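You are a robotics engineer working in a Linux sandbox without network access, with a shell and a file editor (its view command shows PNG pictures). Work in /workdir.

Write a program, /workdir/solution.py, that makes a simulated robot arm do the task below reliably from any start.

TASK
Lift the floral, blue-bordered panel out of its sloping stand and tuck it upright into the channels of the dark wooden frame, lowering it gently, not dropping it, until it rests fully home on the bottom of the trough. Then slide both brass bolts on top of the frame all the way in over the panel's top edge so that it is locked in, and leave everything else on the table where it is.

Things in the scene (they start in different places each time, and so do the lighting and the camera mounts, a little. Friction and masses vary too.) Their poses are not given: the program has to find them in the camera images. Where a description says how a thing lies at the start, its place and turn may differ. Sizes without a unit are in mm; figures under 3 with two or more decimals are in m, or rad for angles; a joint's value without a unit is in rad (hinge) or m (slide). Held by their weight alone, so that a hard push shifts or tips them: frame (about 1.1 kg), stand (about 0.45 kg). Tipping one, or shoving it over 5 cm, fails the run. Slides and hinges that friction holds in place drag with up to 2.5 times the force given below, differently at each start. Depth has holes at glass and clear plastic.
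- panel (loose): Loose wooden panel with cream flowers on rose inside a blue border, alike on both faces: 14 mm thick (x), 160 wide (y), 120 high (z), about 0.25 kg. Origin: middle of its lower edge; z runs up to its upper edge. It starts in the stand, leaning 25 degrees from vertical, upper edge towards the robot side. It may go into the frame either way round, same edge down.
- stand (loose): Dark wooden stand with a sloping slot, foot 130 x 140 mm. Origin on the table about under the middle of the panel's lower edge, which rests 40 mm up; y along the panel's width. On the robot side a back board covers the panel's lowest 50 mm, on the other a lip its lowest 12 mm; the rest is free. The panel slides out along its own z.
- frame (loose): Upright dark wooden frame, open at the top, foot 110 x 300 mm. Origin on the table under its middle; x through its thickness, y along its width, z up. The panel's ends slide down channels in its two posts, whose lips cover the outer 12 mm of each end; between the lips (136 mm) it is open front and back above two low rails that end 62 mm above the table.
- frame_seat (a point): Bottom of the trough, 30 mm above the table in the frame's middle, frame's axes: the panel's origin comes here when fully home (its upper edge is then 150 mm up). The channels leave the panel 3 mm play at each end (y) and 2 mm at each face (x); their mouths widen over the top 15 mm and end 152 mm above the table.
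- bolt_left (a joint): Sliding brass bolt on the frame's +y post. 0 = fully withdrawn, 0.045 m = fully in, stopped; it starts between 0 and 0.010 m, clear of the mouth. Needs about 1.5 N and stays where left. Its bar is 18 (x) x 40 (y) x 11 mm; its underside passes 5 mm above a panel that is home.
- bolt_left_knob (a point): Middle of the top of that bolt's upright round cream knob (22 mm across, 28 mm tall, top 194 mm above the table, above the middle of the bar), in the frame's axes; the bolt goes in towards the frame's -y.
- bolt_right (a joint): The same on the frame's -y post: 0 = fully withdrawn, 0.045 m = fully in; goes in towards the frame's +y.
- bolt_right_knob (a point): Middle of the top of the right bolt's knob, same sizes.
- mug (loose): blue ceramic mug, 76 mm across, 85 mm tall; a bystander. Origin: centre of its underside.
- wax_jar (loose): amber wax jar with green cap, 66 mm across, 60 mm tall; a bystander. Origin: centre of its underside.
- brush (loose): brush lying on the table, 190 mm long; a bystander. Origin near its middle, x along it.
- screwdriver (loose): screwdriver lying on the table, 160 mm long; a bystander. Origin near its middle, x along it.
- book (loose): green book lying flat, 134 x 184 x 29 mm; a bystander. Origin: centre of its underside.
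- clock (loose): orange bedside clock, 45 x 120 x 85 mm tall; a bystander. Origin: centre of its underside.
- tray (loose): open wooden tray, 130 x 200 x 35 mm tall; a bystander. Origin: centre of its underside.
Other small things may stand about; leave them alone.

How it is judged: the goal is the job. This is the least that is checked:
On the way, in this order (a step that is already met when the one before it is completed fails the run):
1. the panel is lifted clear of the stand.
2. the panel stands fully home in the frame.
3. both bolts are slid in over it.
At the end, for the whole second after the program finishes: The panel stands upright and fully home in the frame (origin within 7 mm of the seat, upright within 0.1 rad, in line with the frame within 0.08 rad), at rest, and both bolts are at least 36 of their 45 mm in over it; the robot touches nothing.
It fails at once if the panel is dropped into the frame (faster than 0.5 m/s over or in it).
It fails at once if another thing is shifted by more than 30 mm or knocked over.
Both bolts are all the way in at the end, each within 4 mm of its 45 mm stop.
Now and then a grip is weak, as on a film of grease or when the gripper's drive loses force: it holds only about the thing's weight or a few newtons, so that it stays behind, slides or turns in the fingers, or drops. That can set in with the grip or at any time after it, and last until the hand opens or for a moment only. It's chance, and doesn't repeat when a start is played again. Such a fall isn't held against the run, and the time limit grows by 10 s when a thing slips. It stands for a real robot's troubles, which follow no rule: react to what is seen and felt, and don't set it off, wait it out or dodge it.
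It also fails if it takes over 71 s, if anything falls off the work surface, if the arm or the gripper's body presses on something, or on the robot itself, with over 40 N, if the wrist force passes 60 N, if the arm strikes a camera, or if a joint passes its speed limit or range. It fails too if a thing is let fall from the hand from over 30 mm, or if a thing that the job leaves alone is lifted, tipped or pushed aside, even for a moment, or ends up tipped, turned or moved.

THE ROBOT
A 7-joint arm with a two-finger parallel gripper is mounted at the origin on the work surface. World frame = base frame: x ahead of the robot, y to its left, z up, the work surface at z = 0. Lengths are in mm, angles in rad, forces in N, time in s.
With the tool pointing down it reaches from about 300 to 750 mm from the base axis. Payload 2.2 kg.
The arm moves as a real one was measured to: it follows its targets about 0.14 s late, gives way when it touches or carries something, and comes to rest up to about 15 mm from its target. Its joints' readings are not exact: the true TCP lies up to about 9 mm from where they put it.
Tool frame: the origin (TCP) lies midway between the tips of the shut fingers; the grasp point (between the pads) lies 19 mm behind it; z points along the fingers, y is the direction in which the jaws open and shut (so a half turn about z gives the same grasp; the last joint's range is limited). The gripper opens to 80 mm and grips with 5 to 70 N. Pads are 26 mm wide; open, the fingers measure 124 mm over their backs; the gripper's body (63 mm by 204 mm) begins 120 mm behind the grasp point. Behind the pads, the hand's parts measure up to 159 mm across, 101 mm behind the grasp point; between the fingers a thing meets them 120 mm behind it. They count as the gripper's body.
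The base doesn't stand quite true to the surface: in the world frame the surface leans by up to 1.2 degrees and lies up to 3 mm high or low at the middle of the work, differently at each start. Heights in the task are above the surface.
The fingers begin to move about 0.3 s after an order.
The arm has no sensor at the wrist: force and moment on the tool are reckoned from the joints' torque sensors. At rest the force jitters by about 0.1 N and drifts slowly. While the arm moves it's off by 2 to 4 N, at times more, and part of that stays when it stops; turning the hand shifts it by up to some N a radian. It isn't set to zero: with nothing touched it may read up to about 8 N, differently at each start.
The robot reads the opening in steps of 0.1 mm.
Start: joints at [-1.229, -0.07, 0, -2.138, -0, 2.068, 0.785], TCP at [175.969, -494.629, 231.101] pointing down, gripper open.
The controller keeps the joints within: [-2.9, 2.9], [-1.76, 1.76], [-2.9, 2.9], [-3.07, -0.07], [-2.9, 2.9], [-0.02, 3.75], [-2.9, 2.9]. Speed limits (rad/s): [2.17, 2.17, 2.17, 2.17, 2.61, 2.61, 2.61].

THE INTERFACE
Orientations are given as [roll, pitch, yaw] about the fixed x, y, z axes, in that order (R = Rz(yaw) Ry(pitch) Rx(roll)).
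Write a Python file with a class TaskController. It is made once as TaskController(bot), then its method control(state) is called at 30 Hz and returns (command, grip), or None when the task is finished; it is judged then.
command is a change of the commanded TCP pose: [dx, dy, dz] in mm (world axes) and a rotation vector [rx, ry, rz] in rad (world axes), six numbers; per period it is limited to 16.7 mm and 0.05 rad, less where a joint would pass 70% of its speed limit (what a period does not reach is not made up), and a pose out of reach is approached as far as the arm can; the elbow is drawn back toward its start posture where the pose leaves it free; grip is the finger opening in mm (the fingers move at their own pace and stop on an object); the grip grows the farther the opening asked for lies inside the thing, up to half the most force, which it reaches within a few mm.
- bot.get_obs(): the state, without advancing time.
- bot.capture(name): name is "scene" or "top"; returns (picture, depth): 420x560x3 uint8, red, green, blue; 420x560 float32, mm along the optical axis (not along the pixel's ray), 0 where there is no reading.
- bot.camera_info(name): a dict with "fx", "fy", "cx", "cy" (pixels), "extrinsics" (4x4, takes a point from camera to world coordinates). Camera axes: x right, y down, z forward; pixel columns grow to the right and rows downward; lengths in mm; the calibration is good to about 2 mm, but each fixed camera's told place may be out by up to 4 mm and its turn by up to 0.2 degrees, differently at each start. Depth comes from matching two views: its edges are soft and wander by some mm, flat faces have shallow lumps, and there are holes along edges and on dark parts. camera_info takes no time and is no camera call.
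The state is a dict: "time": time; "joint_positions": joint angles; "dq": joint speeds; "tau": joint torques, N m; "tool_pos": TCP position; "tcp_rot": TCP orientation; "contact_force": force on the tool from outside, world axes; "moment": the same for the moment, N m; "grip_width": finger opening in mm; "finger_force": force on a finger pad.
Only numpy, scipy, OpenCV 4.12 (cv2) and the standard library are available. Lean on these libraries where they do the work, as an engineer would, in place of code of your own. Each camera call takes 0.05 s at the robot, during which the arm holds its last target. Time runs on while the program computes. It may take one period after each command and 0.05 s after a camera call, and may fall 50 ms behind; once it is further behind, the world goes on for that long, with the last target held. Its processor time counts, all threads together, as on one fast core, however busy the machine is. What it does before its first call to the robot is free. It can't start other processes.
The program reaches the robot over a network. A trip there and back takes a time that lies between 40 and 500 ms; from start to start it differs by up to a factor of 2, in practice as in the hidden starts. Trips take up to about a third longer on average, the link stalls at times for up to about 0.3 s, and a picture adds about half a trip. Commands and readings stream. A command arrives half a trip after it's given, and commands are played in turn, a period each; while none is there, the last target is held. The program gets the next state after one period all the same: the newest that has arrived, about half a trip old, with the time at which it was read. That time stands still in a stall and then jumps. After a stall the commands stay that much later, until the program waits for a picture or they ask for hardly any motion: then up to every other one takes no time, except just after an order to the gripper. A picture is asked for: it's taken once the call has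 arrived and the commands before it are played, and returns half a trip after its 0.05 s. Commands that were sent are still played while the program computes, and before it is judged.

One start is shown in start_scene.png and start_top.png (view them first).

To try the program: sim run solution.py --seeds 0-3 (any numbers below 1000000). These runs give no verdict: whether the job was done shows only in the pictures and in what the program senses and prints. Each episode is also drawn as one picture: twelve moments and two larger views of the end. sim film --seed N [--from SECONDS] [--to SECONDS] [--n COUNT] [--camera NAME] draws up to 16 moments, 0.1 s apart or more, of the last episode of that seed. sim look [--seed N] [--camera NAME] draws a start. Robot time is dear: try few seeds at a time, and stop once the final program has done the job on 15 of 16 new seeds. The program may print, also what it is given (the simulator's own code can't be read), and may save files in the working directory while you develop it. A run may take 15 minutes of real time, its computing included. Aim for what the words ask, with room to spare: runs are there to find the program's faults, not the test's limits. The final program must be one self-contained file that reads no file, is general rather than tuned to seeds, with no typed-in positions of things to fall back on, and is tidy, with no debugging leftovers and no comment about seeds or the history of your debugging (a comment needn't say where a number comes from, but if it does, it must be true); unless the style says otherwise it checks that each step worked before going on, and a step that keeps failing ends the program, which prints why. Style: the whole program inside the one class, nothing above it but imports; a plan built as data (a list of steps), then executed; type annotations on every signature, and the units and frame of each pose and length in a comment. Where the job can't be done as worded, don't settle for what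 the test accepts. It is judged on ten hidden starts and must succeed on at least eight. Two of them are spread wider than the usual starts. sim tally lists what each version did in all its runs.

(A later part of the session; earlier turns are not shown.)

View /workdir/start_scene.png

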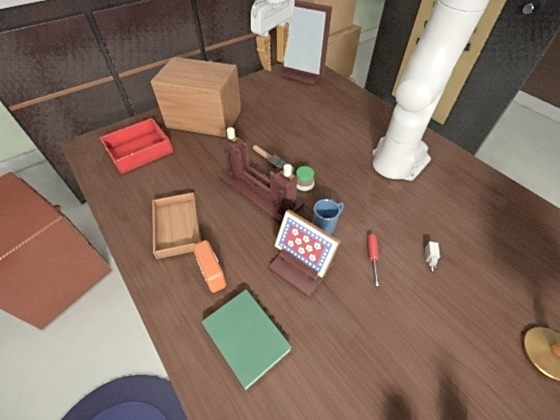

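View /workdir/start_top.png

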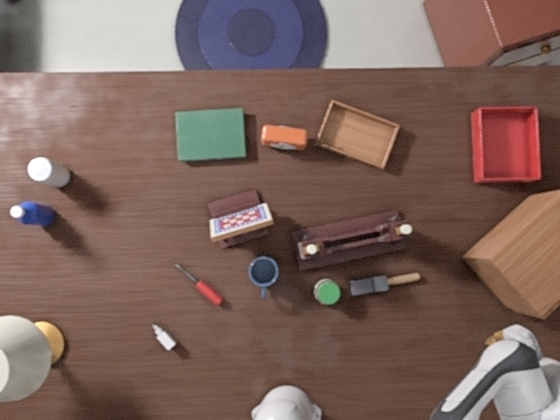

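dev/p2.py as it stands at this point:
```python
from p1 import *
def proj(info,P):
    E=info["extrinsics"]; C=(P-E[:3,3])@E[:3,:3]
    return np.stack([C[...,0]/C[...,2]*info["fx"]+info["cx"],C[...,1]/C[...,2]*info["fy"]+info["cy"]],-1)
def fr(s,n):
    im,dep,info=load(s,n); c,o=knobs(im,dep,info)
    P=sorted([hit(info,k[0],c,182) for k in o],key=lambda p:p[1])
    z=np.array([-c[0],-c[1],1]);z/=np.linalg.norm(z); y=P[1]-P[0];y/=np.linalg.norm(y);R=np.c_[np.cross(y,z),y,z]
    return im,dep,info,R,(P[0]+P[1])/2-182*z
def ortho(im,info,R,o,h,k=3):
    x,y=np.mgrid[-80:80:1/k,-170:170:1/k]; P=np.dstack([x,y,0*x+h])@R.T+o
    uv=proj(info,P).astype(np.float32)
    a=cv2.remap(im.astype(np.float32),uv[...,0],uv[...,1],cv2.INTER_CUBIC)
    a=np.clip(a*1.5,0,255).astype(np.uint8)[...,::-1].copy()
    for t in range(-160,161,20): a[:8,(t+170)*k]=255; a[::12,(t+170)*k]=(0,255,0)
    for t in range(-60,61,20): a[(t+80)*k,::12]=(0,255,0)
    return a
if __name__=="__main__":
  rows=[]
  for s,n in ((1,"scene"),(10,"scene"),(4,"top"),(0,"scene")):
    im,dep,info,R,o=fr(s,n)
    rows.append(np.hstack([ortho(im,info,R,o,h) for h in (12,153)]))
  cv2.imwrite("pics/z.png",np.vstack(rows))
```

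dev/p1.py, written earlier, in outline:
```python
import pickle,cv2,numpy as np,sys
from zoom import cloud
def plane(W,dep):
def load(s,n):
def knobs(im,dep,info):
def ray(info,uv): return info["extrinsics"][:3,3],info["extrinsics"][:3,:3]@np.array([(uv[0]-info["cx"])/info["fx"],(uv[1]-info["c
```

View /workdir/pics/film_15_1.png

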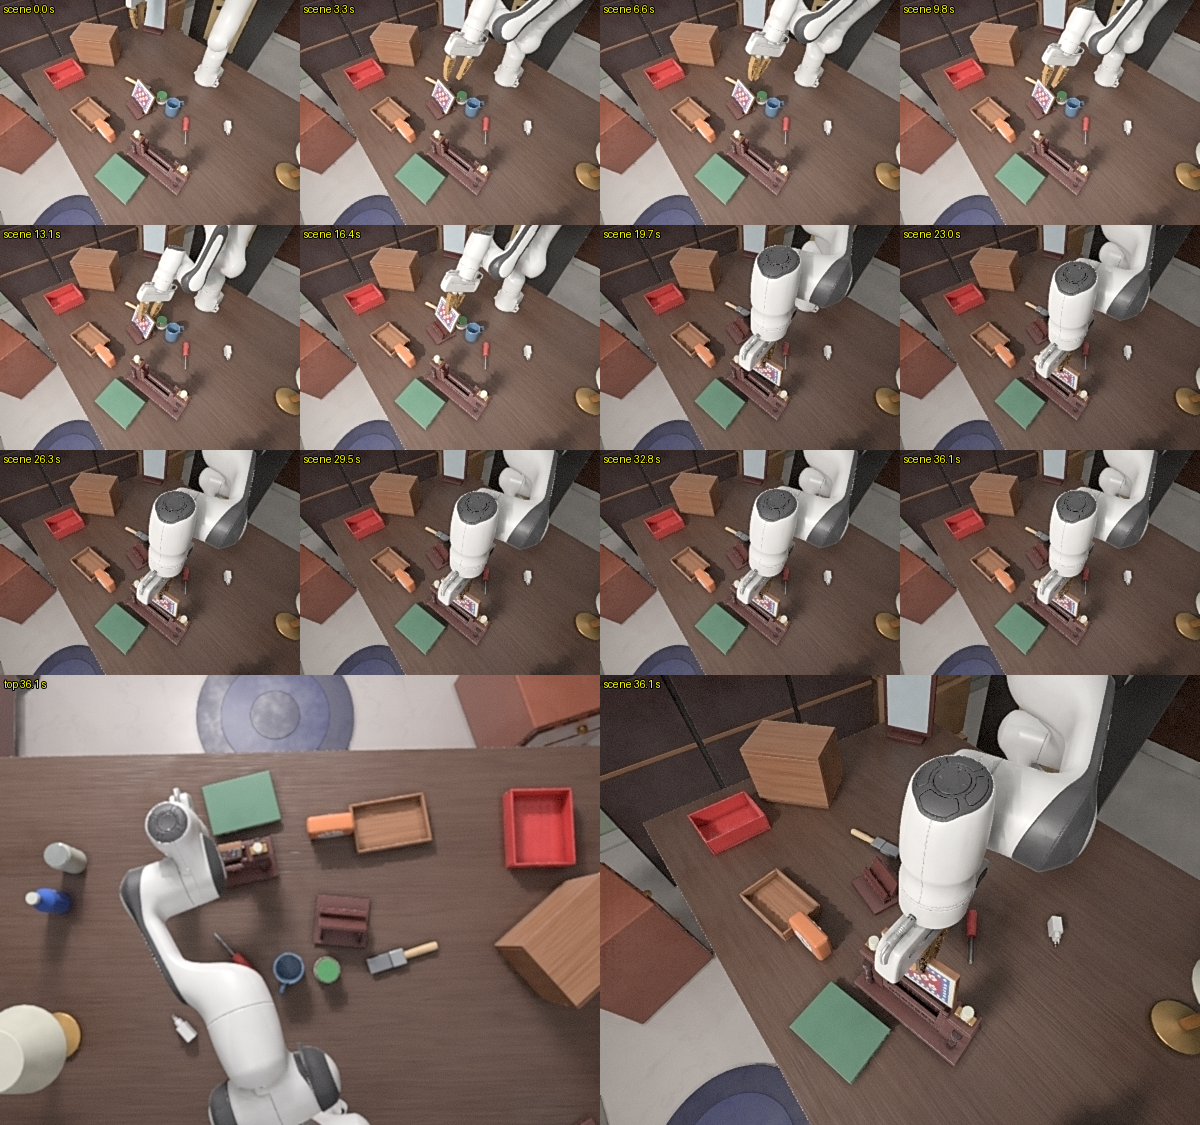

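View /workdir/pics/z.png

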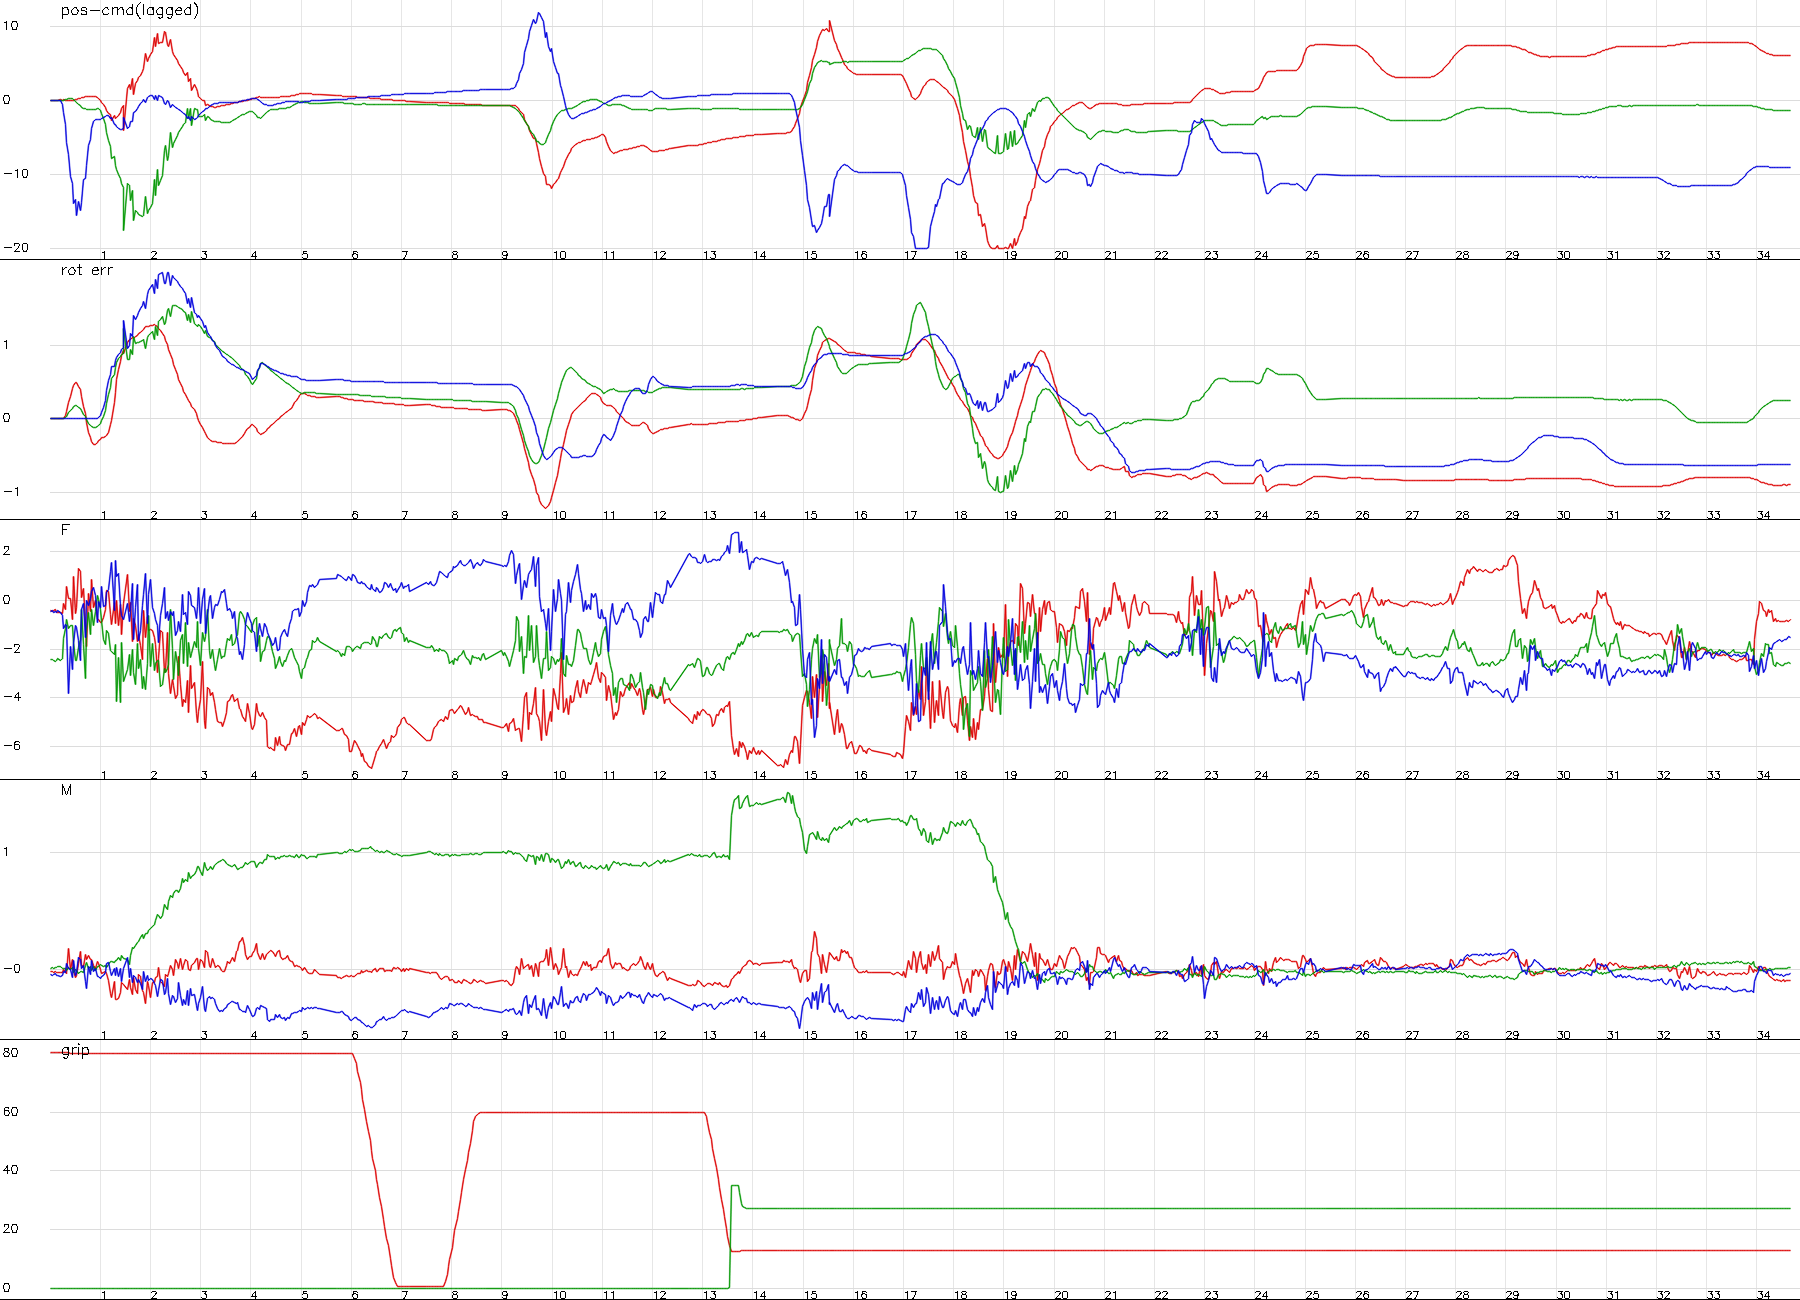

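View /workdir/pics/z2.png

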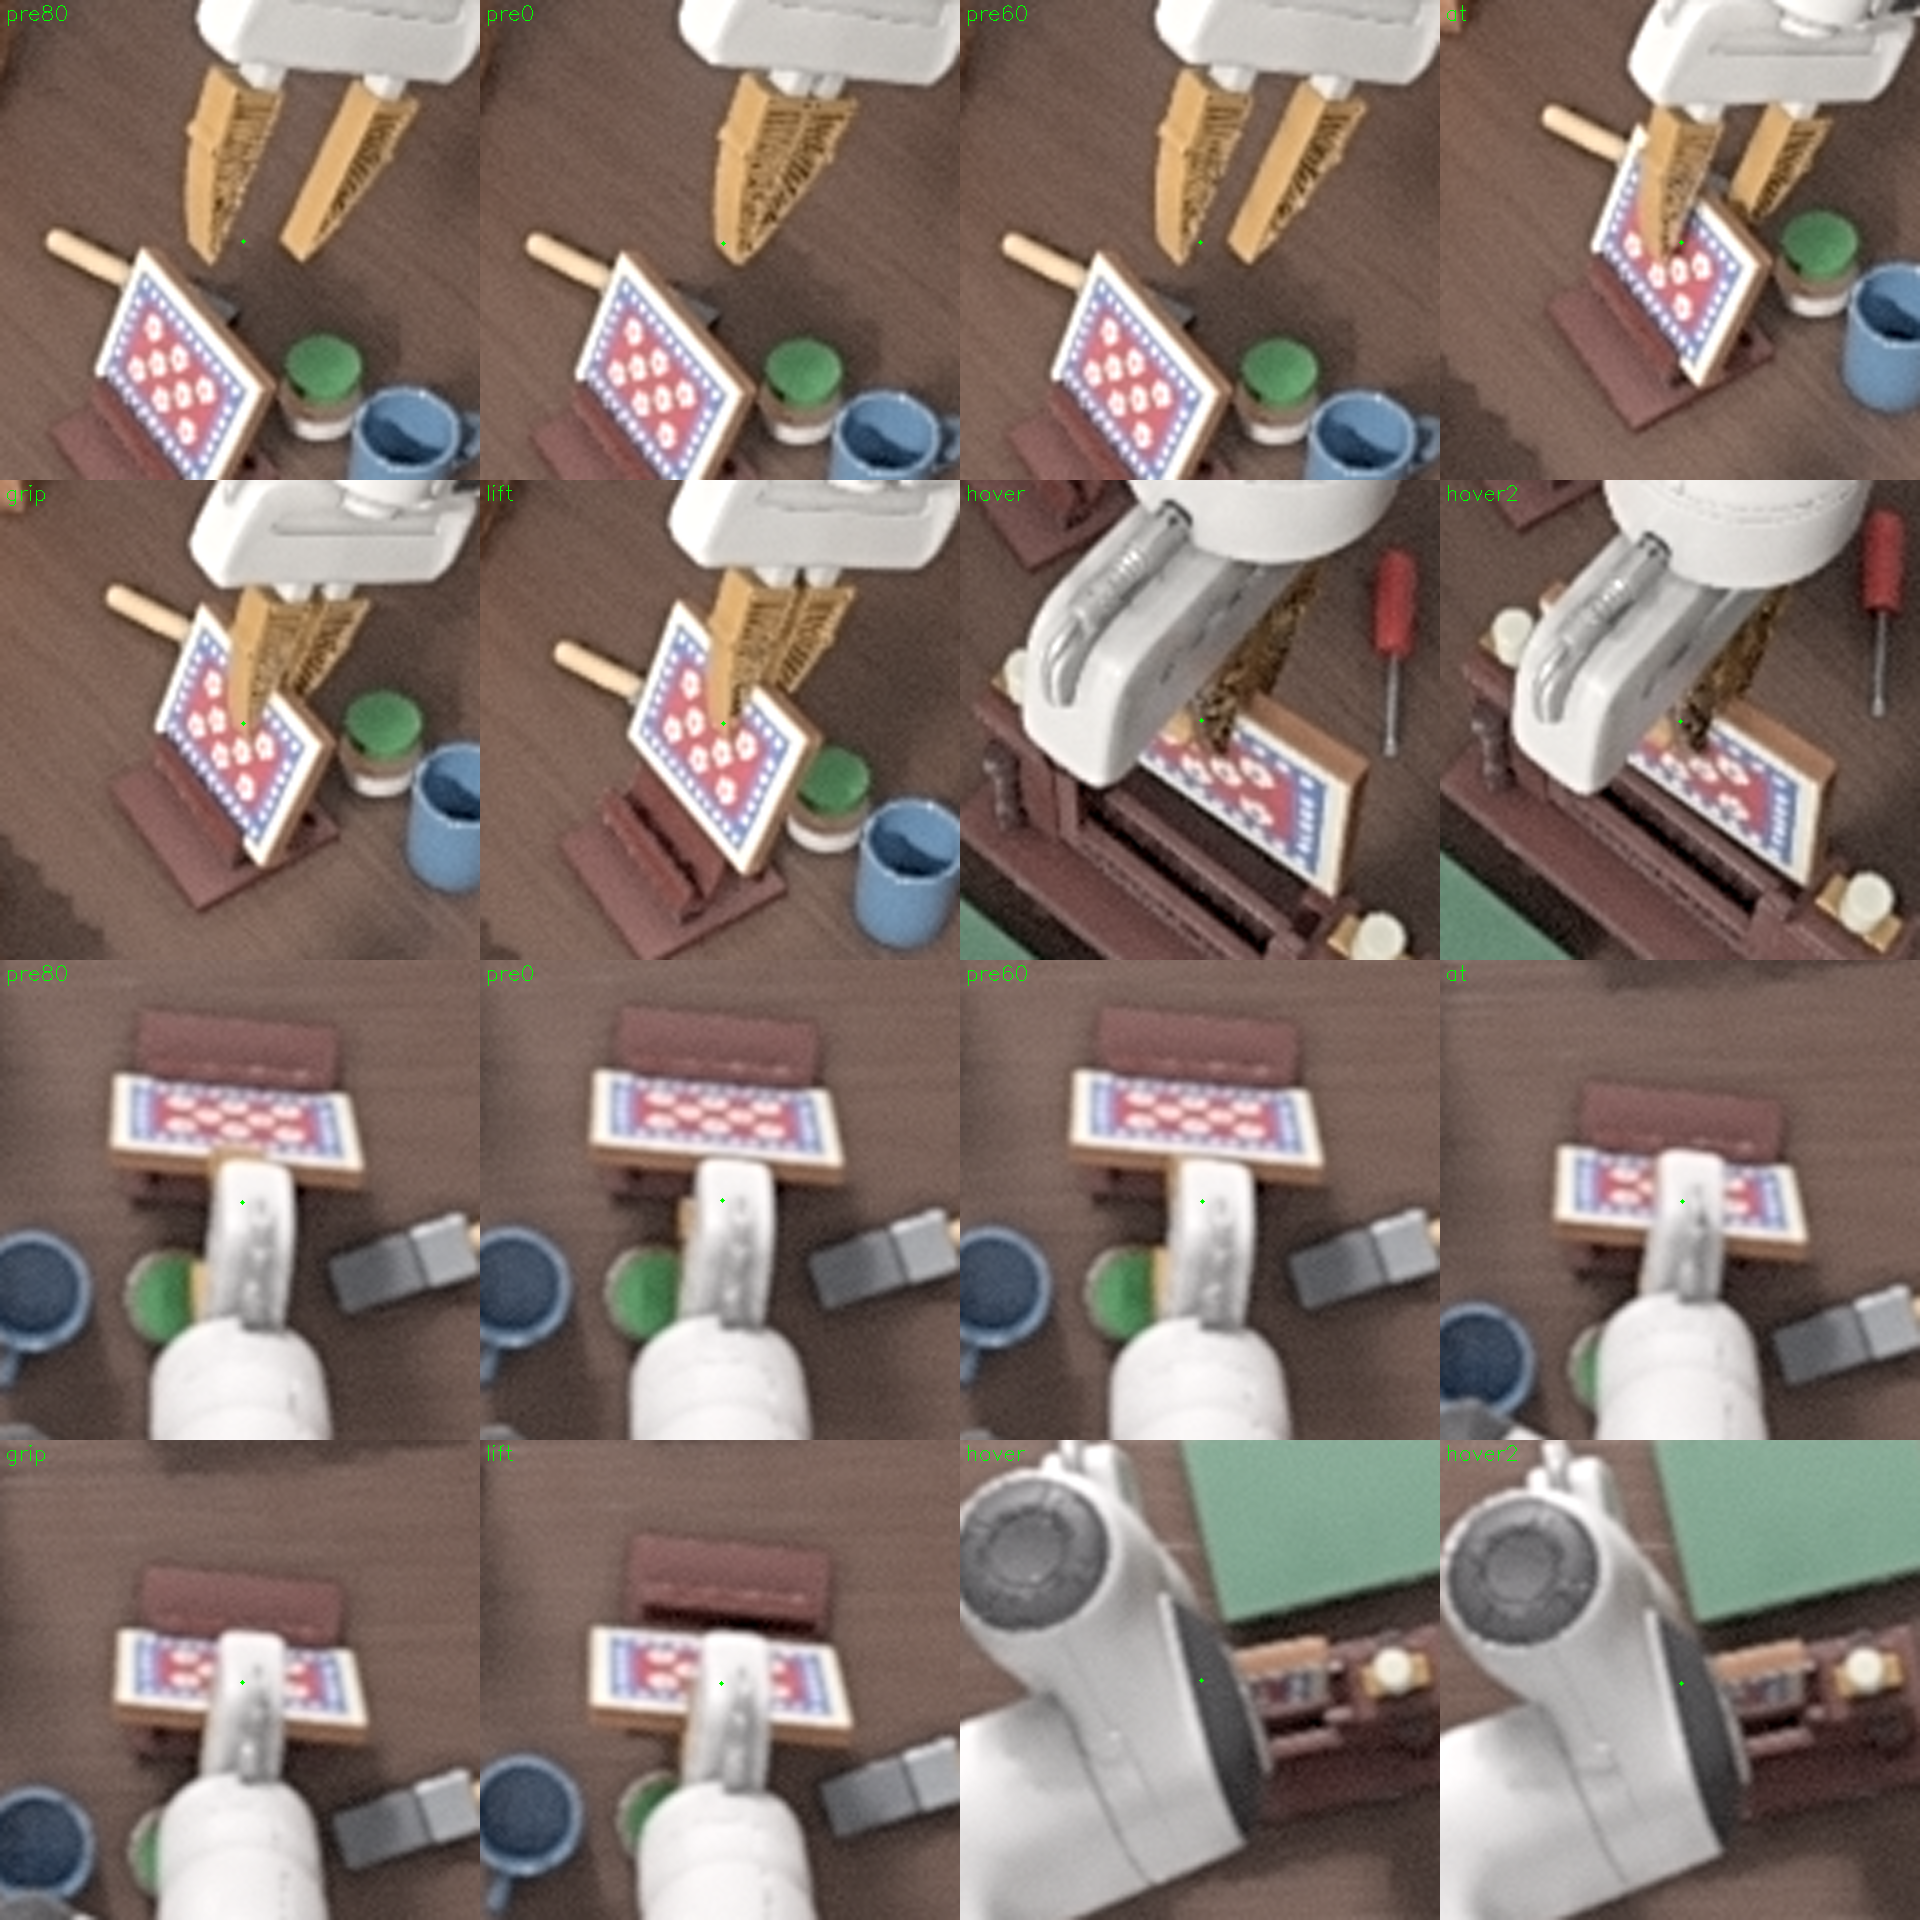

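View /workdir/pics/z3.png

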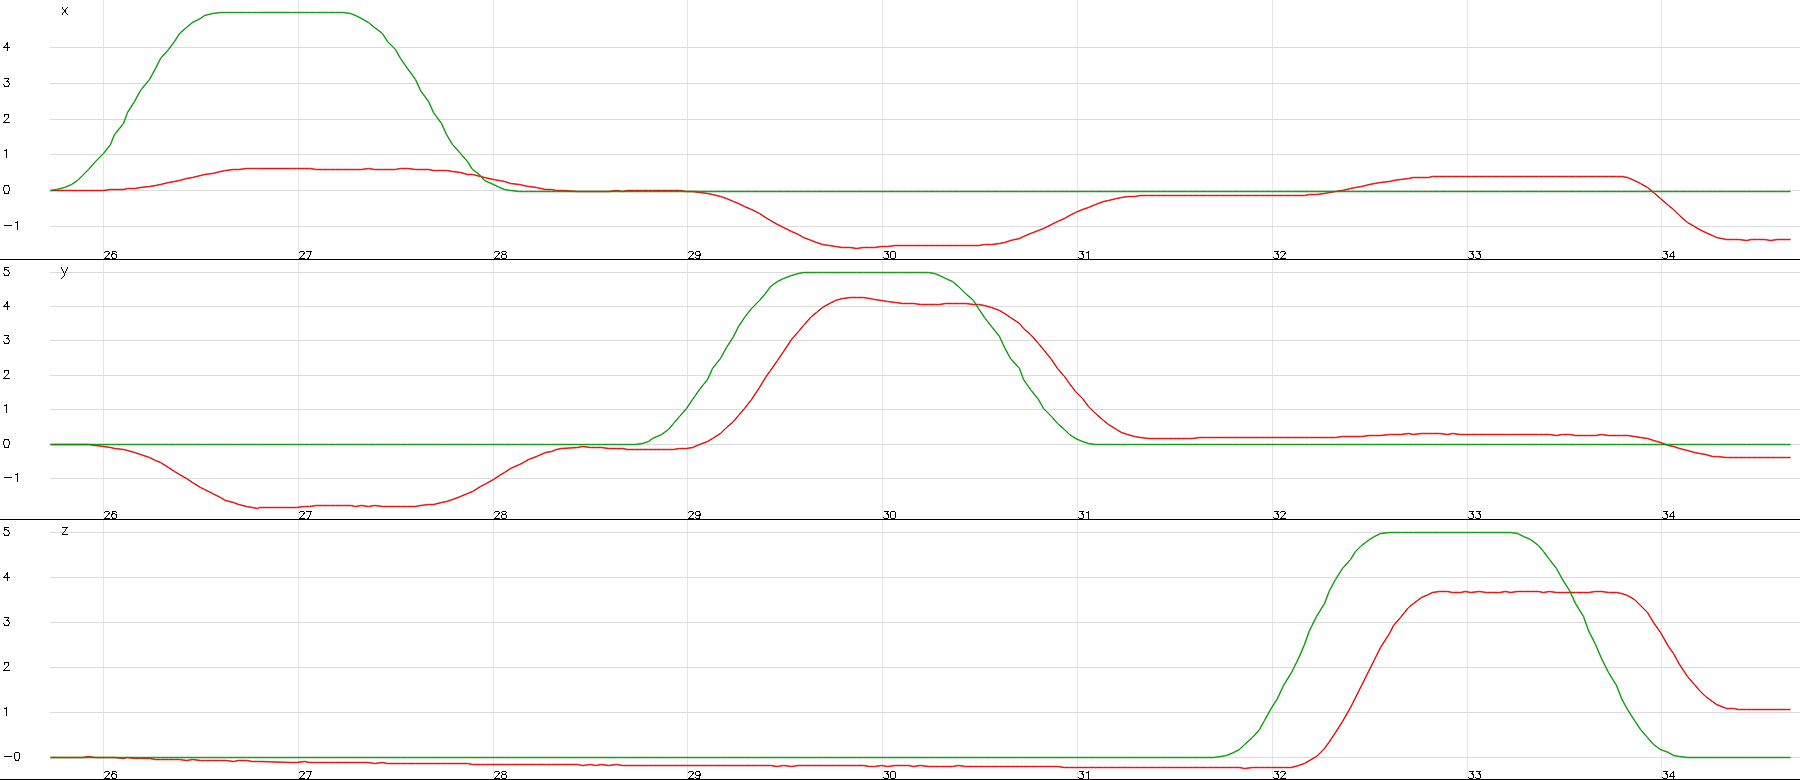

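```bash
cd /workdir; cat > dev/p4.py <<'E'
from p2 import *
def orthoc(im,info,R,o,h,k=2):
    x,y=np.mgrid[-90:90:1/k,-190:190:1/k]; P=np.dstack([x,y,0*x+h])@R.T+o
    uv=proj(info,P).astype(np.float32)
    L=np.log(im.astype(np.float32)+8); c=L[...,0]+L[...,2]-2*L[...,1]
    a=cv2.remap(c,uv[...,0],uv[...,1],cv2.INTER_LINEAR)
    a=cv2.applyColorMap(np.clip(a*500,0,255).astype(np.uint8),cv2.COLORMAP_TURBO)
    for t in (-150,150): a[::6,(t+190)*k]=255
    for t in (-55,55): a[(t+90)*k,::6]=255
    return a
rows=[]
for s in range(12):
    im,dep,info,R,o=fr(s,"top"); rows.append(cv2.resize(orthoc(im,info,R,o,12),None,fx=.8,fy=.8,interpolation=cv2.INTER_AREA))
cv2.imwrite("pics/z.png",np.vstack([np.hstack(rows[i*3:i*3+3]) for i in range(4)]))
from scipy.spatial.transform import Rotation as Ro
log,shots=pickle.load(open("data/ex1.pkl","rb"))
out=[]
for name,st,c in shots[:3]:
    (im,dep),info=c["scene"]; W=cloud(dep,info); R=Ro.from_euler("xyz",st["tcp_rot"]).as_matrix(); T=(W-st["tool_pos"])@R
    m=(dep>0)&(abs(T[...,0])<60)&(abs(T[...,1])<120)&(T[...,2]<20)&(T[...,2]>-220)
    r=[]
    for ax,w in ((1,120),(0,60)):
        a=np.zeros((240*3,w*6,3),np.uint8); a[::30]=50; a[:,::30]=50; a[:,w*3]=120; a[660]=120
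        for p,col in zip(T[m],im[m]): cv2.circle(a,(int((p[ax]+w)*3),int((p[2]+220)*3)),2,tuple(int(x) for x in col[::-1]),-1)
        r.append(a)
    out.append(np.hstack(r))
cv2.imwrite("pics/z2.png",np.vstack(out[:2]))
E
python3 dev/p4.py
```

View /workdir/pics/z.png

View /workdir/pics/z2.png

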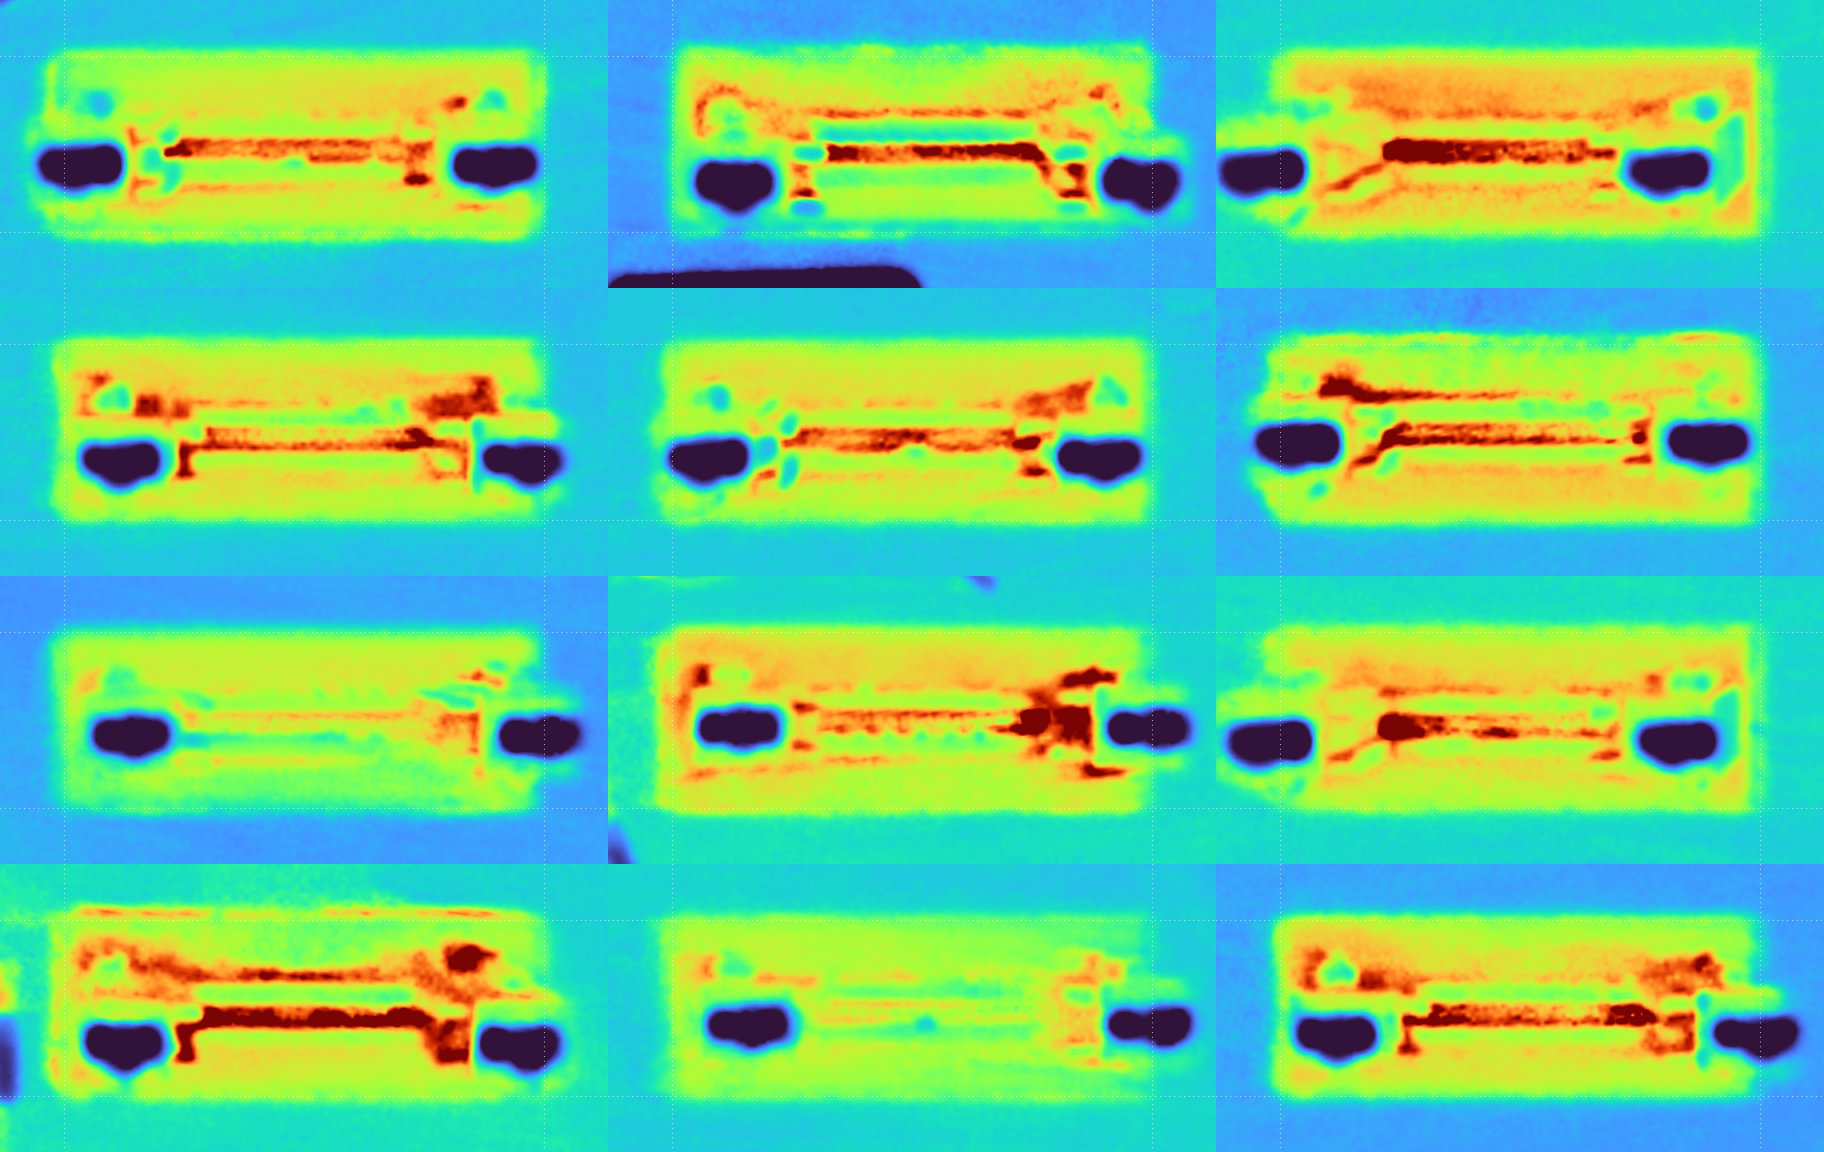

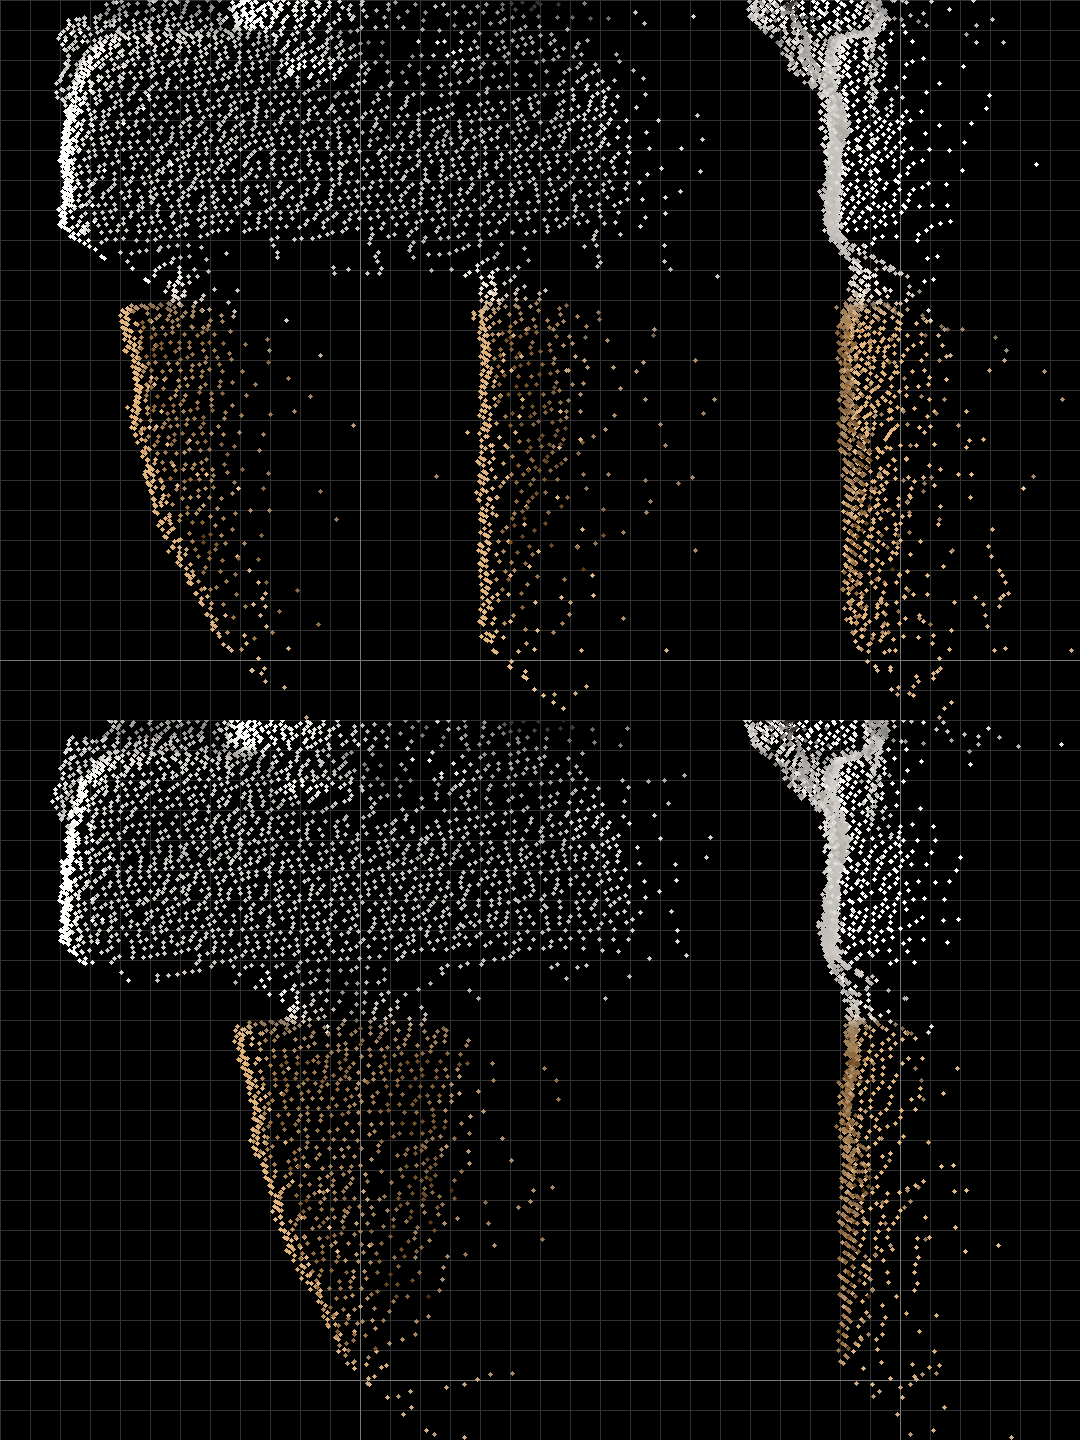

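```bash
cd /workdir; cat > dev/vision.txt <<'E'
    # ------------------------------------------------------------------ geometry

    @staticmethod
    def _pose(xyz: Sequence[float] = (0, 0, 0), rotvec: Sequence[float] = (0, 0, 0)) -> np.ndarray:
        """4x4 pose from a position (mm) and a rotation vector (rad)."""
        pose = np.eye(4)
        pose[:3, :3], pose[:3, 3] = cv2.Rodrigues(np.array(rotvec, float))[0], xyz
        return pose

    @staticmethod
    def _apply(pose: np.ndarray, points: Any) -> np.ndarray:
        """Points (..., 3; mm) taken out of a pose's own axes."""
        return np.asarray(points) @ pose[:3, :3].T + pose[:3, 3]

    @staticmethod
    def _rotvec(pose: np.ndarray) -> np.ndarray:
        """Rotation vector (rad) of a pose."""
        return Rotation.from_matrix(pose[:3, :3]).as_rotvec()

    def _on_table(self, table: np.ndarray, point: np.ndarray, along: np.ndarray) -> np.ndarray:
        """World pose on the table under a world point (mm), its y along a world direction."""
        x, y, _ = self._apply(np.linalg.inv(table), point)
        dx, dy, _ = table[:3, :3].T @ along * np.sign(along[1])
        return table @ self._pose((x, y, 0), (0, 0, np.arctan2(-dx, dy)))

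    # ------------------------------------------------------------------ models

    @staticmethod
    def _disc(centre: Sequence[float], radius: float, corners: int) -> np.ndarray:
        """Anticlockwise 2D outline (mm) of a disc."""
        angles = np.arange(corners) * 2 * np.pi / corners
        return np.asarray(centre) + radius * np.c_[np.cos(angles), np.sin(angles)]

    @staticmethod
    def _oblong(u0: float, u1: float, v0: float, v1: float) -> np.ndarray:
        """Anticlockwise 2D outline (mm) of a rectangle."""
        return np.array([(u0, v0), (u1, v0), (u1, v1), (u0, v1)], float)

    @staticmethod
    def _prism(name: str, outline: np.ndarray, low: float, high: float, axis: int = 2) -> list:
        """Faces (paint, corners in mm) of an anticlockwise convex outline drawn out along an axis.

        Faces of one name that look the same way share a paint, whose colour is learnt in each fit.
        """
        bottom, top = (np.roll(np.c_[outline, np.full(len(outline), level)], axis + 1, axis=1)
                       for level in (low, high))
        faces = [(f"{name} low", bottom[::-1]), (f"{name} high", top)]
        for i, (du, dv) in enumerate(outline - np.roll(outline, 1, axis=0)):
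            quadrant = round(np.arctan2(dv, du) / (np.pi / 2)) % 4
            faces.append((f"{name} {quadrant}", np.array([bottom[i - 1], bottom[i], top[i], top[i - 1]])))
        return faces

    def _panel_model(self) -> list:
        """The panel and its pattern, in mm about its centre, in the panel's axes."""
        half_x, half_y, half_z = self.PANEL_HALF
        dots = [(y, z) for y in np.linspace(-61, 61, 11) for z in (-41, 41)]
        dots += [(y, z) for y in (-61, 61) for z in np.linspace(-24, 24, 5)]
        flowers = [(y, z) for y in (-35, 0, 35) for z in (-20, 20)] + [(-17.5, 0), (17.5, 0)]
        pattern = [("blue", self._oblong(-68, 68, -48, 48)), ("rose", self._oblong(-54, 54, -34, 34))]
        pattern += [("dot", self._disc(centre, 3.3, 6)) for centre in dots]
        pattern += [("flower", self._disc(centre, 9, 8)) for centre in flowers]
        faces = self._prism("wood", self._oblong(-half_y, half_y, -half_z, half_z), -half_x, half_x, axis=0)
        for side in (1, -1):
            faces += [(paint, np.c_[np.full(len(outline), side * half_x), outline[::side]])
                      for paint, outline in pattern]
        return faces

    def _bolt_model(self, y: float = 0.0) -> list:
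        """A bolt's bar and knob, in mm in the frame's axes, with the knob at y."""
        return (self._prism(f"bar {y}", self._oblong(-9, 9, y - 20, y + 20), 155, 166)
                + self._prism(f"knob {y}", self._disc((0, y), self.KNOB_RADIUS + 0.2, 12), 166, self.KNOB_TOP))

    def _frame_model(self, knob_ys: Sequence[float]) -> list:
        """The frame's foot, posts and bolts, in mm in the frame's axes."""
        faces = self._prism("foot", self._oblong(-55, 55, -150, 150), 0, 12)
        for y in (-114, 114):
            faces += self._prism("post", self._oblong(-24, 24, y - 28, y + 28), 12, 154)
        faces = [("wood", corners) for _, corners in faces]
        return faces + [("bolt", corners) for y in knob_ys for _, corners in self._bolt_model(y)]

    def _finger_model(self, opening: float, eye: np.ndarray) -> list:
        """Both fingers, in mm in the tool frame, the one farther from the eye (tool frame) first."""
        profile = np.array([(0, 0), (0, -119), (40, -119), (36, -78), (30, -55), (19, -29), (4, 0)], float)
        near = 1 if eye[1] > 0 else -1
        return [face for side in (-near, near) for face in self._prism(
            f"finger {side}", ((profile + (opening / 2, 0)) * (side, 1))[::side],
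            -self.PAD_HALF_WIDTH, self.PAD_HALF_WIDTH, axis=0)]

    # ------------------------------------------------------------------ model fitting

    def _project(self, view: View, points: np.ndarray) -> np.ndarray:
        """Pixels (column, row) of world points (mm)."""
        rays = self._apply(np.linalg.inv(view.pose), points) @ view.matrix.T
        return rays[..., :2] / rays[..., 2:]

    def _cloud(self, view: View) -> np.ndarray:
        """World point (mm) of every pixel; nan where there is no depth."""
        rows, columns = np.indices(view.depth.shape)
        rays = np.dstack([columns, rows, np.ones_like(rows)]) @ np.linalg.inv(view.matrix).T
        return self._apply(view.pose, rays * np.where(view.depth > 0, view.depth, np.nan)[..., None])

    def _comparison(self, model: list, start: np.ndarray, view: View, blur: float, use_depth: bool) -> Callable:
        """A function from a world pose near `start` to the model's misfit in one view.

        The function draws the model, learns each paint's colour by regression, and returns the
        colour misfit, the depth misfit (both in units of their noise) and the share of the
        picture's variation on the model that the drawing explains. `blur` is in pixels.
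        """
        fine = 4  # samples per pixel, each way
        paints = np.r_[0, 1 + np.unique([paint for paint, _ in model], return_inverse=True)[1]]
        corners = np.vstack([face for _, face in model])
        ends = np.cumsum([0] + [len(face) for _, face in model])
        anchors = corners[ends[:-1]]
        normals = np.cross(corners[ends[:-1] + 1] - anchors, corners[ends[:-1] + 2] - anchors)
        pixels = self._project(view, self._apply(start, corners))
        margin = int(2 + 2 * blur)
        low = np.maximum(pixels.min(0).astype(int) - margin, 0)
        high = np.minimum(pixels.max(0).astype(int) + margin + 2, view.depth.shape[::-1])
        if np.any(high - low < 2 * margin):
            return lambda pose: (np.zeros(0), np.zeros(0), 0.0)
        window = np.s_[low[1]:high[1], low[0]:high[0]]
        height, width = view.depth[window].shape
        rows, columns = np.mgrid[window]
        rays = np.dstack([columns, rows, np.ones_like(rows)]) @ np.linalg.inv(view.matrix).T
        to_camera = np.linalg.inv(view.pose)

        def draw(pose: np.ndarray) -> tuple:
            """Finely sampled face numbers (0 for none) and each pixel's depth (mm)."""
            relative = to_camera @ pose
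            facing = np.vstack([(0, 0, 1), normals @ relative[:3, :3].T])
            offsets = np.r_[1e4, np.sum(facing[1:] * self._apply(relative, anchors), axis=1)]
            points = self._apply(relative, corners) @ view.matrix.T
            points = np.rint(((points[:, :2] / points[:, 2:] - low + 0.5) * fine - 0.5) * 16).astype(np.int32)
            numbers = np.zeros((height * fine, width * fine), np.uint8)
            for number in np.flatnonzero(offsets < 0):
                cv2.fillConvexPoly(numbers, points[ends[number - 1]:ends[number]], int(number), shift=4)
            centres = numbers[fine // 2::fine, fine // 2::fine]
            return numbers, offsets[centres] / np.einsum("ijk,ijk->ij", facing[centres], rays)

        def grown(mask: np.ndarray, by: int) -> np.ndarray:
            """A mask grown by some pixels."""
            return cv2.dilate(mask.astype(np.uint8), cv2.getStructuringElement(
                cv2.MORPH_ELLIPSE, (2 * by + 1, 2 * by + 1))) > 0

        def soften(picture: np.ndarray, sigma: float) -> np.ndarray:
            """The compared pixels of a picture blurred by sigma pixels."""
            return cv2.GaussianBlur(picture, (0, 0), sigma).reshape(height, width, -1)[compared]

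        numbers, depth = draw(start)
        measured, solid = view.depth[window], depth < 1e4
        nearest = ndimage.minimum_filter(depth, 2 * margin + 1)
        hidden = grown((measured > 0) & (measured < nearest - 20) & (nearest < 1e4), 2)
        compared = grown(solid, margin) & ~hidden
        ranged = ~grown(~solid, 2) & ~grown(hidden, 1) & (measured > 0) & use_depth
        if np.count_nonzero(solid & compared) < 30:
            return lambda pose: (np.zeros(0), np.zeros(0), 0.0)
        shown, slots = np.unique(paints[np.r_[0, np.unique(numbers)]], return_inverse=True)
        slot_of = np.minimum(np.searchsorted(shown, paints), len(shown) - 1)
        bins = len(shown) * np.kron(np.arange(height * width).reshape(height, width), np.ones((fine, fine), int))
        seen, backdrop = soften(view.colour[window], blur), view.backdrop[window]
        inside = solid[compared]
        weights = np.ones((len(seen), 1), np.float32)

        def misfit(pose: np.ndarray) -> tuple:
            """Colour misfit, depth misfit and explained share at a world pose."""
            numbers, depth = draw(pose)
            cover = np.bincount((bins + slot_of[numbers]).ravel(), minlength=height * width * len(shown))
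            cover = cover.reshape(height, width, -1).astype(np.float32) / fine ** 2
            basis = soften(np.dstack([cover, cover[..., :1] * backdrop / 255]), np.hypot(blur, self.LENS_BLUR))
            weighted = (basis * weights).T
            colours = np.linalg.solve(weighted @ basis + 1e-3 * np.eye(len(weighted)), weighted @ seen)
            error = basis @ colours - seen
            explained = 1 - np.mean(error[inside] ** 2) / np.mean(np.var(seen[inside], axis=0))
            gap = np.clip(depth[ranged] - measured[ranged], -40, 40)
            return error / self.COLOUR_NOISE, gap / self.DEPTH_NOISE, explained

        for _ in range(2):
            weights[:, 0] = 1 / (1 + np.mean(misfit(start)[0] ** 2, axis=1) / 4)
        return misfit

    def _fit(self, model: list, guess: np.ndarray, views: Sequence[View], spread: Sequence[float],
             blurs: Sequence[float] = (2.0, 0.6), use_depth: bool = True) -> tuple:
        """World pose at which the drawn model best matches the views, and how well (up to 1).

        `spread` is how far the guess may be out along (mm) and about (degrees) the model's own
        axes; zero holds that freedom fixed. One pass is made for each blur (pixels).
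        """
        spread = np.array(spread, float)
        free = spread > 0

        def moved(change: np.ndarray) -> np.ndarray:
            """The guess changed by mm and degrees in its free directions."""
            twist = np.zeros(6)
            twist[free] = change
            return guess @ self._pose(twist[:3], np.radians(twist[3:]))

        def residuals(change: np.ndarray) -> np.ndarray:
            """All misfits, softened so that outliers count little, and the pull to the guess."""
            pose = moved(change)
            errors = np.concatenate([part.ravel() for misfit in misfits for part in misfit(pose)[:2]])
            return np.r_[np.sign(errors) * np.sqrt(np.log1p(errors ** 2)), 3 * change / spread[free]]

        change = np.zeros(free.sum())
        for blur in blurs:
            misfits = [self._comparison(model, moved(change), view, blur, use_depth) for view in views]
            origin = change
            change = origin + optimize.least_squares(
                lambda step: residuals(origin + step), np.zeros_like(origin),
                lambda step: optimize.approx_fprime(origin + step, residuals, 0.6).reshape(-1, len(origin)),
                x_scale=3 * blur, ftol=2e-3, max_nfev=7).x
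        return moved(change), max(misfit(moved(change))[2] for misfit in misfits)

E
cat > dev/head.txt <<'E'
from __future__ import annotations
from typing import Any, Callable, Iterator, NamedTuple, Sequence
import cv2
import numpy as np
from scipy import ndimage, optimize
from scipy.spatial.transform import Rotation
class TaskController:
    class View(NamedTuple):
        colour: np.ndarray
        depth: np.ndarray
        backdrop: np.ndarray
        matrix: np.ndarray
        pose: np.ndarray
    PANEL_HALF=(7,80,60); KNOB_RADIUS=11; KNOB_TOP=194; PAD_HALF_WIDTH=13; LENS_BLUR=0.6; COLOUR_NOISE=12; DEPTH_NOISE=3
E
cat dev/head.txt dev/vision.txt > dev/vis.py
cat > dev/t1.py <<'E'
import os; os.environ["OPENBLAS_NUM_THREADS"]="1"
from p1 import *; import time
cv2.setNumThreads(1)
from vis import *
np.set_printoptions(precision=1,suppress=True,linewidth=200)
c=TaskController()
def mk(im,dep,info,bg=None):
    return c.View(im.astype(np.float32),dep.astype(np.float32),np.zeros((420,560,0),np.float32) if bg is None else bg.astype(np.float32),np.array([[info["fx"],0,info["cx"]],[0,info["fy"],info["cy"]],[0,0,1]]),info["extrinsics"])
def table(im,dep,info):
    k=plane(cloud(dep,info),dep); return c._pose((500,0,k[2]),(k[1],-k[0],0))
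def yaw(T): return np.degrees(np.arctan2(T[1,0],T[0,0]))
def hue(v):
    L=np.log(v.colour+8); return v._replace(colour=(300*(L[...,0]+L[...,2]-2*L[...,1]))[...,None].clip(-20,110))
def frame(s):
    a=load(s,"top"); b=load(s,"scene"); top,sc=mk(*a),mk(*b); Tt,Ts=table(*a),table(*b)
    k,o=knobs(*a); P=sorted([hit(a[2],x[0],k,186) for x in o],key=lambda p:p[1]); t0=time.process_time()
    r=[c._fit(c._bolt_model(),c._on_table(Tt,p,P[1]-P[0]),[top],(10,10,0,0,0,0),(.6,),False) for p in P]
    K=[x[0][:3,3] for x in r]; F=c._on_table(Tt,(K[0]+K[1])/2,K[1]-K[0]); h=np.linalg.norm(K[1]-K[0])/2
    t1=time.process_time()
    F2,q=c._fit(c._frame_model((-h,h)),F,[hue(top)],(5,5,0,0,0,0),(.6,),False); d=(np.linalg.inv(F)@F2)[:2,3]
    t2=time.process_time()
    G=c._on_table(Ts,F[:3,3],F[:3,1]); G,q2=c._fit(c._bolt_model(-h)+c._bolt_model(h),G,[sc],(15,15,0,0,0,1),(2.5,1.2,.6),False)
    t3=time.process_time()
    G2,q3=c._fit(c._frame_model((-h,h)),G,[hue(sc)],(5,5,0,0,0,0),(.6,),False); d2=(np.linalg.inv(G)@G2)[:2,3]
    r2=[(np.linalg.inv(G)@c._fit(c._bolt_model(),G@c._pose((0,y,0)),[sc],(10,10,0,0,0,0),(.6,),False)[0])[1,3] for y in (-h,h)]
    print(s,"q %.2f %.2f %.2f %.2f"%(r[0][1],r[1][1],q,q2),"h %.1f scene h %.1f"%(h,(r2[1]-r2[0])/2),"body top",d,"scene",d2,"knobs",np.array([h+d[1],h-d[1]]),"S-T",G[:3,3]-F[:3,3],"yaw %.2f %.2f"%(yaw(F),yaw(G)),"cpu %.2f %.2f %.2f"%(t1-t0,t2-t1,t3-t2))
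    return top,sc,F@c._pose((0,d[1],0)),G@c._pose((0,d[1],0))
if __name__=="__main__":
    for s in range(12): frame(s)
E
python3 dev/t1.py
```

```text
0 q 0.98 0.93 0.83 0.91 h 116.3 scene h 116.2 body top [ 0.3 -0. ] scene [ 0.5 -0.3] knobs [116.3 116.3] S-T [-8.6 -3.7  1. ] yaw -12.31 -12.14 cpu 0.02 0.03 0.08
1 q 0.98 0.91 0.74 0.91 h 114.8 scene h 114.0 body top [-1.6  0.5] scene [-0.2  0.5] knobs [115.3 114.3] S-T [ 2.8 -7.   0.2] yaw 11.24 11.20 cpu 0.02 0.05 0.24
2 q 0.96 0.94 0.78 0.92 h 115.1 scene h 115.1 body top [-0.1  0.3] scene [0.3 1.2] knobs [115.4 114.8] S-T [-8.7  0.4 -7.5] yaw -10.17 -10.13 cpu 0.02 0.02 0.09
3 q 0.93 0.94 0.81 0.91 h 113.7 scene h 113.9 body top [-0.2 -1.1] scene [ 0. -0.] knobs [112.6 114.8] S-T [-1.8  1.2 -5.5] yaw 2.09 2.37 cpu 0.02 0.03 0.16
4 q 0.95 0.95 0.82 0.89 h 111.0 scene h 111.1 body top [ 0.2 -0.5] scene [-0. -0.] knobs [110.5 111.5] S-T [2.3 1.5 0.1] yaw -10.74 -10.17 cpu 0.02 0.03 0.08
5 q 0.97 0.97 0.81 0.95 h 115.7 scene h 115.8 body top [ 0. -0.] scene [ 0.4 -0.4] knobs [115.7 115.7] S-T [-0.3 -2.3  5.3] yaw -12.45 -11.90 cpu 0.02 0.02 0.08
6 q 0.97 0.95 0.79 0.92 h 114.7 scene h 114.2 body top [ 0.3 -2.7] scene [-1.   0.2] knobs [112.  117.4] S-T [ 6.4  3.9 -3. ] yaw 10.24 10.40 cpu 0.01 0.04 0.14
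7 q 0.94 0.96 0.81 0.88 h 116.3 scene h 115.7 body top [ 0.8 -3.8] scene [-0.1  0.3] knobs [112.5 120.1] S-T [-3.  -1.6  0.3] yaw -6.64 -6.62 cpu 0.02 0.04 0.15
8 q 0.96 0.95 0.82 0.90 h 115.2 scene h 115.1 body top [-0.2  0.4] scene [-0.3 -0.6] knobs [115.5 114.8] S-T [ 1.7 -2.1 -5.8] yaw 7.20 7.70 cpu 0.02 0.03 0.09
9 q 0.96 0.85 0.78 0.91 h 112.1 scene h 111.0 body top [-0.4 -1.2] scene [0. 0.] knobs [110.9 113.3] S-T [-9.4 -0.7  6.8] yaw 7.07 7.32 cpu 0.02 0.04 0.23
10 q 0.91 0.92 0.81 0.90 h 114.1 scene h 113.8 body top [ 0.4 -2. ] scene [-0.7  0.8] knobs [112.1 116.1] S-T [ 0.2 -2.1  2.6] yaw 3.24 3.43 cpu 0.02 0.04 0.16
11 q 0.95 0.93 0.79 0.87 h 118.8 scene h 118.5 body top [-0.  -1.8] scene [-0.3  0.2] knobs [117.  120.6] S-T [ 3.6 -2.2 -0.8] yaw -8.42 -8.14 cpu 0.02 0.05 0.13
```

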